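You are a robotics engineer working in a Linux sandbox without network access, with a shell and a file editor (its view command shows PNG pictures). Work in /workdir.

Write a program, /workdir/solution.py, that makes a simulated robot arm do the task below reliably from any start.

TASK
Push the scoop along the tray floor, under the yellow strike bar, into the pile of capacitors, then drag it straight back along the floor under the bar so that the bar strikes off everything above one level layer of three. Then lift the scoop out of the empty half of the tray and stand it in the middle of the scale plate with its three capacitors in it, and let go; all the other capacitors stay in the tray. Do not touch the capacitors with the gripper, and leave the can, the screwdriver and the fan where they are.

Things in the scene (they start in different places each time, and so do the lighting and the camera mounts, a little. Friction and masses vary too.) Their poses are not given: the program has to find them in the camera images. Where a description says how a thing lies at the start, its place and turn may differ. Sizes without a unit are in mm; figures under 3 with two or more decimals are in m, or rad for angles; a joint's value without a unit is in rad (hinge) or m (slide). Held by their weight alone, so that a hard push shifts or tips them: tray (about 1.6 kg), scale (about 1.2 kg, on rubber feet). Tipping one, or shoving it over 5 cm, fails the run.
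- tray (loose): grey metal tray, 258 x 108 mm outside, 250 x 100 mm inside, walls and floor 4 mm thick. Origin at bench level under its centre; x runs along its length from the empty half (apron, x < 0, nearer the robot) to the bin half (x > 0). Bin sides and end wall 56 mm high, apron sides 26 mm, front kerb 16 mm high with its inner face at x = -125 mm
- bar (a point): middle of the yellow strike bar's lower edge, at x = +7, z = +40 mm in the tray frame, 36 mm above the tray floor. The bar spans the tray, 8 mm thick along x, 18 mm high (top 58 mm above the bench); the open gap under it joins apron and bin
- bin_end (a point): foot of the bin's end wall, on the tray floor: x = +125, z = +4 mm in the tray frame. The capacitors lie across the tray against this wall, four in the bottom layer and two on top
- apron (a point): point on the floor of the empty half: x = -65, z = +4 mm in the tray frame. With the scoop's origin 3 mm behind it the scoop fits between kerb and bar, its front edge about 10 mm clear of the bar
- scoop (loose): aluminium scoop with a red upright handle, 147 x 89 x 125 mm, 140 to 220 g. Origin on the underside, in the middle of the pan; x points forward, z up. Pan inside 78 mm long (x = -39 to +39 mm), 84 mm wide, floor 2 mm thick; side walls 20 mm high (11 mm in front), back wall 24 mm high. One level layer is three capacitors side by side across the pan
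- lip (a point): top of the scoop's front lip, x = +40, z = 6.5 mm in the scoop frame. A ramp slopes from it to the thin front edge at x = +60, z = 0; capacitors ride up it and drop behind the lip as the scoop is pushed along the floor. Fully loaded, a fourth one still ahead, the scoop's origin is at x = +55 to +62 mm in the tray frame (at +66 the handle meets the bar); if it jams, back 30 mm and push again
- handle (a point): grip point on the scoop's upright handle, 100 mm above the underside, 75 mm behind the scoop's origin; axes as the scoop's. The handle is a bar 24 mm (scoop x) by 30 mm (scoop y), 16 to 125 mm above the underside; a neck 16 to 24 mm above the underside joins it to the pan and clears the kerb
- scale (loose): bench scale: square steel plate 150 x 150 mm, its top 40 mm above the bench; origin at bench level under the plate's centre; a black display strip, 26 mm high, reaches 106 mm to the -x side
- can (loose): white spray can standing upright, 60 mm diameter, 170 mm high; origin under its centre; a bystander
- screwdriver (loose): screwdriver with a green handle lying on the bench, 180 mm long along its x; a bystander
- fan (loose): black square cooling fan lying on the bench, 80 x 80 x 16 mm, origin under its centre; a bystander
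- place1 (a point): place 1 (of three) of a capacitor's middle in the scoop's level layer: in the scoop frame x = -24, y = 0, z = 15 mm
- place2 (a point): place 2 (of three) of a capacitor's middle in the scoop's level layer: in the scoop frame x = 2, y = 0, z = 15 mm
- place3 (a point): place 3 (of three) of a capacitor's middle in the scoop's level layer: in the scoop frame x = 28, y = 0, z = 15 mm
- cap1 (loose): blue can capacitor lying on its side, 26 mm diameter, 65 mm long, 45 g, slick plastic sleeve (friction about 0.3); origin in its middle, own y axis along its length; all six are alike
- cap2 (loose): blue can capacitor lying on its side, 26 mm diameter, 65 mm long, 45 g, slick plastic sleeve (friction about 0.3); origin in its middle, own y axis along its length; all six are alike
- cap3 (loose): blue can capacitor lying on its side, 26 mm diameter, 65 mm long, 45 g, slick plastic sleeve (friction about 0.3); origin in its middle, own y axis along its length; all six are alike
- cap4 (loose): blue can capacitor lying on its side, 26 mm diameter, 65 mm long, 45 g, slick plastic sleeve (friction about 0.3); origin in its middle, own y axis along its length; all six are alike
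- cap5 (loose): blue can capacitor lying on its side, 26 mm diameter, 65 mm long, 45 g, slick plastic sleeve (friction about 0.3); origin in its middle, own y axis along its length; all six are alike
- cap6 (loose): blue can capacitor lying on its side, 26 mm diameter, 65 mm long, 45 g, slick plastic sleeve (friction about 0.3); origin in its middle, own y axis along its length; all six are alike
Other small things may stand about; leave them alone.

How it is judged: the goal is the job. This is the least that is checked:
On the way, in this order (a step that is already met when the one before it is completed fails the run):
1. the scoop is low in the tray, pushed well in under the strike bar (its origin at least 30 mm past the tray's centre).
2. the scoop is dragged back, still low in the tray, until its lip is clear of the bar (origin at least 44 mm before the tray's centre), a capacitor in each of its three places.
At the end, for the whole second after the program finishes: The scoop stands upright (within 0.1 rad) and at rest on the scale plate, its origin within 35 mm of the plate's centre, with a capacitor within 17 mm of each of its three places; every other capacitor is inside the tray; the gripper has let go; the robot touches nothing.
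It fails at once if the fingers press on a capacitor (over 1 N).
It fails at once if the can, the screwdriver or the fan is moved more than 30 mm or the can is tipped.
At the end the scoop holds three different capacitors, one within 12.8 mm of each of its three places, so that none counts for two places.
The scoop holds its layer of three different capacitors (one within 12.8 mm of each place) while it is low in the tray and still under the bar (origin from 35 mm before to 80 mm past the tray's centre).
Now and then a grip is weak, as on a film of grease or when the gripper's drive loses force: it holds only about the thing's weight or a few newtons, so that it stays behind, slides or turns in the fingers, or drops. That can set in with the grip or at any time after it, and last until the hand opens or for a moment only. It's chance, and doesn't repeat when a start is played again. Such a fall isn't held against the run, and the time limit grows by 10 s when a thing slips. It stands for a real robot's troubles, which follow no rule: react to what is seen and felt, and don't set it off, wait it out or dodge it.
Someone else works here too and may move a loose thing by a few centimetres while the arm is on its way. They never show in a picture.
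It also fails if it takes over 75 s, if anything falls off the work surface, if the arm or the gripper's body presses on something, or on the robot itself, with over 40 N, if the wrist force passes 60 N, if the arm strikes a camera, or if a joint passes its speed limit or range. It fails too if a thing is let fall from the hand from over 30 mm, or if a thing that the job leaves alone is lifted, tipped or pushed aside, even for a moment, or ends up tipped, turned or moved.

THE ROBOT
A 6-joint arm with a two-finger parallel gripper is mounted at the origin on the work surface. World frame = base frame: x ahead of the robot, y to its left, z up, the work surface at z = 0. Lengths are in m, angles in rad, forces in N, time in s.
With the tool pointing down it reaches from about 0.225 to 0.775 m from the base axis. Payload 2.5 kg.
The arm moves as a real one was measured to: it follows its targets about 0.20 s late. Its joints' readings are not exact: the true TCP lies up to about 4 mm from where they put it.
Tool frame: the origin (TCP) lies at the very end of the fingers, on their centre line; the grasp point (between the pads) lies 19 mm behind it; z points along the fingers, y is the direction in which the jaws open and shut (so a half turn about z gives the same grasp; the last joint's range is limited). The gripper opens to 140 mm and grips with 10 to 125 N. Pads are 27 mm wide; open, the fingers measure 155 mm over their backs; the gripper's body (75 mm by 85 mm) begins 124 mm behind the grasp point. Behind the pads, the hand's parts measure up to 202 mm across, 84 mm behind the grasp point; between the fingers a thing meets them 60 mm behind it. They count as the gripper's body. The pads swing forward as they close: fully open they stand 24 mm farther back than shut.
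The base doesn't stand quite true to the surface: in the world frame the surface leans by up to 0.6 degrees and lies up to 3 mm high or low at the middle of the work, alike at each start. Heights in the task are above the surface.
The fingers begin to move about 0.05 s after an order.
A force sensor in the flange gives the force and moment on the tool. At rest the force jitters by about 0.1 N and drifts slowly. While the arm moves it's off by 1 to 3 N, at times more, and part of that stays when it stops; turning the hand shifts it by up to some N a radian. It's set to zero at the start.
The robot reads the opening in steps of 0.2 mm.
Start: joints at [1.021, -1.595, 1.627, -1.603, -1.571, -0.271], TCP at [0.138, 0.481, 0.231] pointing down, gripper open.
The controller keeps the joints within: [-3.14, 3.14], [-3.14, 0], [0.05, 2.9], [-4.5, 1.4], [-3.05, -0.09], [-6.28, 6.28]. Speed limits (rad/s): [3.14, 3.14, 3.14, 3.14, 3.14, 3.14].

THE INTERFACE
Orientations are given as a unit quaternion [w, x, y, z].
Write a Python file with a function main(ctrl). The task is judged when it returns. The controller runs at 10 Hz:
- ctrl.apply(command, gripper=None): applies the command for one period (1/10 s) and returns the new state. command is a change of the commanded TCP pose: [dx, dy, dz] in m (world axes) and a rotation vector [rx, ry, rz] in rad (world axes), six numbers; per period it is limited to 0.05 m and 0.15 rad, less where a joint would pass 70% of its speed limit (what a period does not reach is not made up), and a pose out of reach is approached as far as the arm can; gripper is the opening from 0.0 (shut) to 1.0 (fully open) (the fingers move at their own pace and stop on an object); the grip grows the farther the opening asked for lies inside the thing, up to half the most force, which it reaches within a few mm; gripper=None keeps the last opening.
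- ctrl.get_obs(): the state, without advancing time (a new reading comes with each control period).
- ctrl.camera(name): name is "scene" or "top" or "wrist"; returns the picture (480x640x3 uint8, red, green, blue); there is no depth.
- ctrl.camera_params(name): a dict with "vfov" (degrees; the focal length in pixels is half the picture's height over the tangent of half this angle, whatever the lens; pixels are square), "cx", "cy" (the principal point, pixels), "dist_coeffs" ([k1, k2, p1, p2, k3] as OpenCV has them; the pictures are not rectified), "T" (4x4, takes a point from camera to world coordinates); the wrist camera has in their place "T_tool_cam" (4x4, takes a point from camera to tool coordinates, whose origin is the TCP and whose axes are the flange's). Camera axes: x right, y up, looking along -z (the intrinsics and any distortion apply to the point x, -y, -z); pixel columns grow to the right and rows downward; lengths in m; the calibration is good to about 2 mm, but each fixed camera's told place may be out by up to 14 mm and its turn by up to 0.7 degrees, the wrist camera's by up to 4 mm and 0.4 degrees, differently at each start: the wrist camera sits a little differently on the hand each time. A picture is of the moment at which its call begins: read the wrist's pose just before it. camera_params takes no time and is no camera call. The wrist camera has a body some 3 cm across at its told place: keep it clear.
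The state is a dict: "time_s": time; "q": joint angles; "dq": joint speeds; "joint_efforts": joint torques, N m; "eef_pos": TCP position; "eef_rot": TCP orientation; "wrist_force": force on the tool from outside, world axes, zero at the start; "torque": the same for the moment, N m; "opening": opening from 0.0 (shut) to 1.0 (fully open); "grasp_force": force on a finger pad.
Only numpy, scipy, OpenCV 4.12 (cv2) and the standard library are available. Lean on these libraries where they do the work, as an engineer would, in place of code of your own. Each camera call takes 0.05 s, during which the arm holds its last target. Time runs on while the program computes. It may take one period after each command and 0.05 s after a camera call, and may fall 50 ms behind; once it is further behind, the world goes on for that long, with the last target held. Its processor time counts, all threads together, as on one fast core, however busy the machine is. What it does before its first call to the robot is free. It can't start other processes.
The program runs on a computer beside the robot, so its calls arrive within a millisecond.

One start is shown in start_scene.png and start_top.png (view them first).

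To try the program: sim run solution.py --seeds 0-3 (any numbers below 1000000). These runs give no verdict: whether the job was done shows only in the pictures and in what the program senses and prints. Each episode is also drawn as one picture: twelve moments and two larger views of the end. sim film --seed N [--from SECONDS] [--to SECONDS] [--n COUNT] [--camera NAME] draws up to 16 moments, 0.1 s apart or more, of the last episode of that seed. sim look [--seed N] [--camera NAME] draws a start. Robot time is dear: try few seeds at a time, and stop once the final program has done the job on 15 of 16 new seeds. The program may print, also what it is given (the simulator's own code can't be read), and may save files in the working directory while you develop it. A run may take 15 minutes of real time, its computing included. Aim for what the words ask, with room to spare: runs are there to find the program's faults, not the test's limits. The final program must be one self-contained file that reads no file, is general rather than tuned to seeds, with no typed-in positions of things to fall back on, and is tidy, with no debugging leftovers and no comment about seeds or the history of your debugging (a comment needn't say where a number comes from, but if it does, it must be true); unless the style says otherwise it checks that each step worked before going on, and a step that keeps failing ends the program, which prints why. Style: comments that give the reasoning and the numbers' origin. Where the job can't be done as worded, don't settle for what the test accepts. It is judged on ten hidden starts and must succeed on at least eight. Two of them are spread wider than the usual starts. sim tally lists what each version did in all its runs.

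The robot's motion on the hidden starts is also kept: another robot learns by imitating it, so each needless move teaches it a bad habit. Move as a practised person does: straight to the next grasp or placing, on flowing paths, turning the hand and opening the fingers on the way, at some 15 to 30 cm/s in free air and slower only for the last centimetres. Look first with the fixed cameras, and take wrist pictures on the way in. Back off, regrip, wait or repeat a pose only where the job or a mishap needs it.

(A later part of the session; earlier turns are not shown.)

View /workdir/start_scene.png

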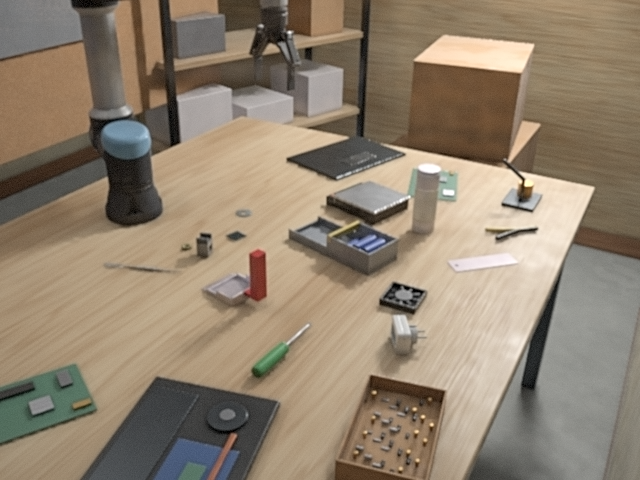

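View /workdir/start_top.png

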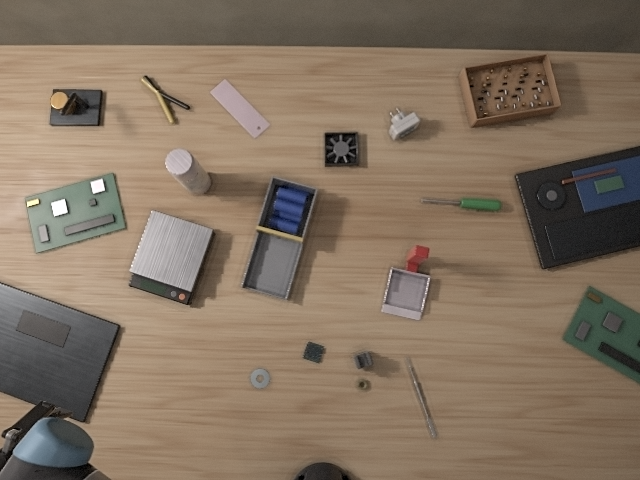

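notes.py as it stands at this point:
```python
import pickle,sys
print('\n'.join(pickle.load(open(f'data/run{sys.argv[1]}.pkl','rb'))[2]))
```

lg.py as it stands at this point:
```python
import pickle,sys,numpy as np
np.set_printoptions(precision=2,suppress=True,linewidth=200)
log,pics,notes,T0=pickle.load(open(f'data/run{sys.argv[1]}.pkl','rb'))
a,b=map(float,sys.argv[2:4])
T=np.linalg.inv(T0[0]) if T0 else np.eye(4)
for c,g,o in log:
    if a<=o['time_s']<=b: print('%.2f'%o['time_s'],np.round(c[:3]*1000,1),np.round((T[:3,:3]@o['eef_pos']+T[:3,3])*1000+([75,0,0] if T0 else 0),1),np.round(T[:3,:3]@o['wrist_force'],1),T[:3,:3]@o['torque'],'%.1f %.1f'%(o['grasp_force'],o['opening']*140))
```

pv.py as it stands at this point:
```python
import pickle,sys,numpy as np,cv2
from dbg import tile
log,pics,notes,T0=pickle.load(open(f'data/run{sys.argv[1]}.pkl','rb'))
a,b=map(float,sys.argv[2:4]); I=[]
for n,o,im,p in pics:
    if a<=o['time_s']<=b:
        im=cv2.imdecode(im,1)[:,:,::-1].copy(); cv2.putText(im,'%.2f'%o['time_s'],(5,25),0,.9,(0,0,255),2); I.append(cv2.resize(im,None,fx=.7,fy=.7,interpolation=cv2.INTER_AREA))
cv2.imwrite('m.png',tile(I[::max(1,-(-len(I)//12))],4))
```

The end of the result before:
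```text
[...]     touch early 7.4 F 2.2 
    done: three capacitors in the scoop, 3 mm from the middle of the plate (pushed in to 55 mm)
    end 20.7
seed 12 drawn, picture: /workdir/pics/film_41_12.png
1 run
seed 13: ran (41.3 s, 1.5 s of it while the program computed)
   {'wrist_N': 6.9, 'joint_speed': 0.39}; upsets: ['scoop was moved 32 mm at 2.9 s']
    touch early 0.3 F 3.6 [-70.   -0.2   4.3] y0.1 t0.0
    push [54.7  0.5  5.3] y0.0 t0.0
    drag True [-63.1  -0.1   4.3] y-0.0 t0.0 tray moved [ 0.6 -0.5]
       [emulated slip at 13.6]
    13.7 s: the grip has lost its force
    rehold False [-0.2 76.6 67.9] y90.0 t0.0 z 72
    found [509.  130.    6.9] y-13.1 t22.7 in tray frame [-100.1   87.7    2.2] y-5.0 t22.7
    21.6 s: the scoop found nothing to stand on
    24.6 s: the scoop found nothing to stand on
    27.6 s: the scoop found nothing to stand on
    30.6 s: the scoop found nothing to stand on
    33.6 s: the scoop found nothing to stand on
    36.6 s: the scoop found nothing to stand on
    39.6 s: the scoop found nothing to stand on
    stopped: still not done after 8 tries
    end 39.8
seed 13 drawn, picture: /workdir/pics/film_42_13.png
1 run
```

```bash
cd /workdir; python3 notes.py 13 | awk '$1>13 && $1<22' | cut -c1-110; python3 lg.py 13 19.5 21.7; python3 pv.py 13 13.3 19.5; python3 notes.py 9 | grep held;python3 notes.py 12 | grep 'held\|sight scale'
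```

View /workdir/m.png

View /workdir/pics/film_42_13.png

```text
13.23     refine m0.47 [525.1  53.6  71.6] y-8.2 t0.3
13.23   hold d [-0.1 -0.4 -1. ] m0.47
13.23   box (array([ 1, -1, 15,  2], dtype=int32), np.float64(-1.0), np.float64(2.0))
13.23     refine m0.68 [520.7 234.3   3. ] y-16.0 t0.0
13.23   sight scale True [520.7 234.3   3. ] y-16.0 t0.0 m0.68 n0.37 c1.00
13.48     refine m0.50 [519.9  92.6  72.2] y-8.1 t0.6
13.48   hold d [-0.2 -0.6 -1. ] m0.50
13.48   box (array([ 0,  1, 15,  2], dtype=int32), np.float64(-1.0), np.float64(2.0))
13.48     refine m0.67 [522.  233.7  -1.2] y-15.4 t0.0
13.53     refine m0.67 [519.4 234.7   5.1] y-15.3 t0.0
13.53   sight scale True [520.7 234.3   2.8] y-15.5 t0.0 m0.67 n0.52 c1.00
13.78 > recover
13.98 > remeasure_hold
14.03     refine m0.19 [515.2 190.9  83.7] y-7.9 t0.4
14.03   hold d [ -1.6  -4.5 -12. ] m0.19
14.23     refine m0.25 [522.3 162.2  62.1] y-8.1 t15.4
14.23     refine m0.25 [522.3 164.3  64.4] y-8.1 t15.4
14.43 > find_scoop
14.48     refine m0.30 [504.2 123.5   6.3] y-12.2 t0.1
14.55     refine m0.30 [506.4 140.4  42.7] y-9.8 t0.1
15.23     refine m0.43 [509.3 122.7   1.9] y-15.4 t19.6
15.23     refine m0.44 [508.6 127.7   6.7] y-13.5 t19.0
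15.23     refine m0.45 [509.  130.    6.9] y-13.1 t22.7
15.23 > take_scoop
15.23 cross [ -29.6 -121.8   -0.   -76.5  372.4 -135.8] [ 0. -0.  0.  0.  0.  0.] 0.4176590244278236
15.48     refine m0.47 [509.2 130.2   7.3] y-13.5 t22.7
15.48   sight scoop True [509.2 130.2   7.3] y-13.5 t22.7 m0.47 n0.75 c0.89
15.73     refine m0.53 [509.3 131.6   6.4] y-13.0 t22.7
15.73     refine m0.53 [509.3 131.8   6.4] y-12.9 t22.7
15.73   sight scoop True [509.3 131.6   6.4] y-13.0 t22.7 m0.53 n0.77 c1.00
15.98     refine m0.46 [511.  138.2   4.7] y-12.5 t22.7
15.98     refine m0.52 [510.2 133.9   8.5] y-13.5 t22.7
15.98   sight scoop True [509.3 131.6   7.3] y-13.5 t22.7 m0.52 n0.80 c1.00
16.23     refine m0.51 [513.  142.6   9.4] y-13.9 t22.7
16.23     refine m0.50 [509.2 128.2   8.3] y-13.2 t22.7
16.23   sight scoop True [510.2 133.9   8.5] y-13.5 t22.7 m0.51 n0.82 c1.00
16.38     refine m0.44 [515.1 140.1   5.6] y-17.3 t22.7
16.38     refine m0.50 [512.7 139.3  10.3] y-14.2 t22.7
16.38   sight scoop True [512.7 139.3   9.4] y-13.9 t22.7 m0.50 n0.70 c1.00
16.53     refine m0.42 [515.1 145.3   8.6] y-15.0 t22.7
16.53     refine m0.44 [514.4 140.5  11.1] y-15.8 t22.7
16.53   sight scoop True [513.  140.5  10.3] y-14.2 t22.7 m0.44 n0.53 c1.00
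16.68     refine m0.41 [515.  145.9   8.9] y-15.0 t22.7
16.68     refine m0.41 [513.  145.5   7.1] y-12.9 t22.7
16.68   sight scoop True [514.4 140.5  10.3] y-15.0 t22.7 m0.41 n0.51 c1.00
16.83     refine m0.41 [515.7 144.5   2.8] y-16.0 t22.7
16.83     refine m0.41 [513.2 144.5   6.6] y-13.6 t22.7
16.83   sight scoop True [515.  144.5   8.9] y-15.8 t22.7 m0.41 n0.51 c1.00
16.98     refine m0.43 [515.2 143.3   4.3] y-16.1 t22.7
16.98   sight scoop True [515.2 144.5   4.3] y-16.0 t22.7 m0.43 n0.54 c1.00
17.13     refine m0.43 [513.6 143.7  10. ] y-14.8 t22.7
17.13     refine m0.45 [512.9 143.5   3.3] y-13.8 t22.7
17.13   sight scoop True [515.2 143.5   3.3] y-16.0 t22.7 m0.45 n0.60 c1.00
17.43 > close
17.78     refine m0.38 [515.8 141.6   1.4] y-16.1 t22.7
17.78 held [-4.2 77.1 74.7] y90.3 t0.1
17.78 > deliver
18.03   box (array([0, 1, 0, 0], dtype=int32), np.float64(0.0), np.float64(-10.0))
18.28   box (array([ 0,  1, -1,  0], dtype=int32), np.float64(0.0), np.float64(-10.0))
18.38 cross [  15.1  120.    -0.    -6.8 -370.6  139.7] [-0.  0.  0.  0.  0.  0.] 0.5039943491261075
18.53   box (array([0, 3, 0, 0], dtype=int32), np.float64(0.0), np.float64(-10.0))
18.53     refine m0.71 [523.  232.9  -1.1] y-15.4 t0.1
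18.53     refine m0.71 [523.  232.9  -1.1] y-15.4 t0.1
18.53   sight scale True [522.  233.7  -1.1] y-15.4 t0.0 m0.71 n0.85 c1.00
18.78     refine m0.38 [516.4 143.4  88.4] y-15.6 t21.6
18.78   hold d [-1.2  0.6 -0.5] m0.38
18.78   box (array([ 1,  4, -1,  0], dtype=int32), np.float64(0.0), np.float64(-10.0))
18.78     refine m0.70 [523.  233.2  -1.4] y-15.4 t0.1
18.83   sight scale True [523.  233.2  -1.2] y-15.4 t0.0 m0.70 n0.77 c1.00
19.08     refine m0.32 [517.6 166.9  88.8] y-16.5 t15.6
19.08   hold d [-0.1  0.  -0. ] m0.32
19.08   box (array([2, 4, 0, 0], dtype=int32), np.float64(0.0), np.float64(-10.0))
19.08     refine m0.66 [522.7 233.   -1. ] y-15.2 t0.1
19.08   sight scale True [523.  233.   -1.1] y-15.4 t0.0 m0.66 n0.73 c1.00
19.18 > lower
19.33   box (array([1, 0, 0, 0], dtype=int32), np.float64(0.0), np.float64(-10.0))
19.33     refine m0.67 [522.4 233.   -1.3] y-15.1 t0.0
19.33   sight scale True [522.7 233.   -1.3] y-15.2 t0.0 m0.67 n0.62 c1.00
19.58   box (array([ 1, -1,  0,  0], dtype=int32), np.float64(0.0), np.float64(-10.0))
19.58     refine m0.66 [521.8 231.2  -2.2] y-15.2 t0.0
19.58     refine m0.64 [522.3 232.3  -1. ] y-14.6 t0.0
19.58   sight scale True [522.4 233.   -1.3] y-15.2 t0.0 m0.66 n0.64 c1.00
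19.83   box (array([2, 0, 0, 0], dtype=int32), np.float64(0.0), np.float64(-10.0))
19.83     refine m0.62 [521.4 231.1  -0.4] y-15.1 t0.0
19.83     refine m0.63 [521.7 231.   -1.1] y-15.1 t0.0
19.83   sight scale True [521.8 231.2  -1.3] y-15.1 t0.0 m0.63 n0.64 c1.00
21.63 > recover
21.83 > deliver
19.53 [  0.1   0.6 -15.1] [-101.3  197.9  149.7] [-0.3  0.8 -2.4] [0.13 0.16 0.01] 60.7 22.3
19.68 [-0.2 -0.  -7. ] [-101.8  203.4  135.7] [ 0.3  0.2 -3.4] [ 0.06  0.19 -0.  ] 60.7 22.3
19.78 [-0.3 -0.1 -0.6] [-101.9  204.6  128.8] [ 0.3  0.2 -3.3] [0.05 0.17 0.01] 60.7 22.3
19.93 [-0.2 -0.3 -1. ] [-102.1  204.9  123.4] [ 0.2  0.2 -3.2] [0.02 0.16 0.  ] 60.7 22.3
20.03 [-0.2 -0.8 -1.2] [-102.2  204.8  121.8] [ 0.3  0.6 -3.4] [0.04 0.16 0.02] 60.7 22.3
20.13 [-0.2 -0.7 -1.2] [-102.4  204.3  120.5] [ 0.2 -0.2 -3. ] [0.03 0.15 0.01] 60.7 22.3
20.23 [-0.  -0.1 -1.2] [-102.5  203.8  119.3] [ 0.1 -0.  -3. ] [0.01 0.17 0.01] 60.7 22.3
20.33 [ 0.   0.  -1.2] [-102.6  203.4  118.1] [ 0.4  0.1 -3.4] [0.01 0.17 0.01] 60.7 22.3
20.43 [ 0.   0.  -1.2] [-102.5  203.2  117. ] [ 0.5 -0.1 -3.1] [0.02 0.16 0.02] 60.7 22.3
20.53 [ 0.   0.  -1.2] [-102.6  203.1  115.7] [ 0.7 -0.  -3.1] [0.01 0.16 0.01] 60.7 22.3
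20.63 [ 0.   0.  -1.2] [-102.6  203.1  114.6] [ 0.3  0.1 -3.1] [0.02 0.16 0.01] 60.7 22.3
20.73 [ 0.   0.  -1.2] [-102.6  203.   113.3] [ 0.6 -0.1 -3.1] [0.03 0.17 0.01] 60.7 22.3
20.83 [ 0.   0.  -1.2] [-102.6  203.1  112.2] [ 0.4  0.4 -3.3] [0.02 0.16 0.01] 60.7 22.3
20.93 [ 0.   0.  -1.2] [-102.6  203.1  111. ] [ 0.3  0.5 -3. ] [0.01 0.16 0.01] 60.7 22.3
21.03 [ 0.   0.  -1.2] [-102.6  203.1  109.7] [ 0.4 -0.  -3.2] [0.02 0.16 0.  ] 60.7 22.3
21.13 [ 0.   0.  -1.2] [-102.6  203.1  108.5] [ 0.6  0.  -3. ] [0.02 0.16 0.01] 60.7 22.3
21.23 [ 0.   0.  -1.2] [-102.6  203.1  107.3] [ 0.4  0.1 -3.1] [0.01 0.15 0.01] 60.7 22.3
21.33 [ 0.   0.  -1.2] [-102.6  203.1  106.1] [ 0.6  0.5 -3.2] [0.02 0.17 0.01] 60.7 22.3
21.43 [ 0.   0.  -1.2] [-102.6  203.1  105. ] [ 0.3  0.1 -2.8] [0.01 0.16 0.01] 60.7 22.3
21.53 [ 0.   0.  -0.9] [-102.6  203.   103.7] [ 0.4 -0.1 -2.9] [0.01 0.17 0.01] 60.7 22.3
21.63 [ 0.  0. -0.] [-102.6  203.1  102.7] [ 0.3  0.3 -3.3] [0.02 0.17 0.01] 60.7 22.3
4.72 held [ -0.4 -73.9  68.5] y-90.1 t0.0
10.59 held [ -0.3 -73.9  70.7] y-90.1 t0.0
4.88 held [  0.3 -75.4  68.3] y-90.0 t0.0
13.22 held [  0.6 -76.8  70. ] y-89.8 t0.0
17.68   sight scale False [600.8 167.4   0. ] y8.6 t0.0 m0.57 n0.20 c1.00
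17.93   sight scale False [600.8 167.4   0. ] y8.6 t0.0 m0.58 n0.21 c1.00
18.18   sight scale False [600.8 167.4   0. ] y8.6 t0.0 m0.62 n0.23 c0.86
18.43   sight scale True [607.1 164.    0.1] y9.3 t0.0 m0.77 n0.30 c1.00
18.68   sight scale True [604.7 163.5   2.3] y8.8 t0.0 m0.74 n0.40 c1.00
18.93   sight scale True [604.8 163.5   1.5] y9.1 t0.0 m0.62 n0.65 c1.00
20.73   sight scale True [601.7 161.9   8.8] y9.0 t0.0 m0.47 n0.81 c1.00
```

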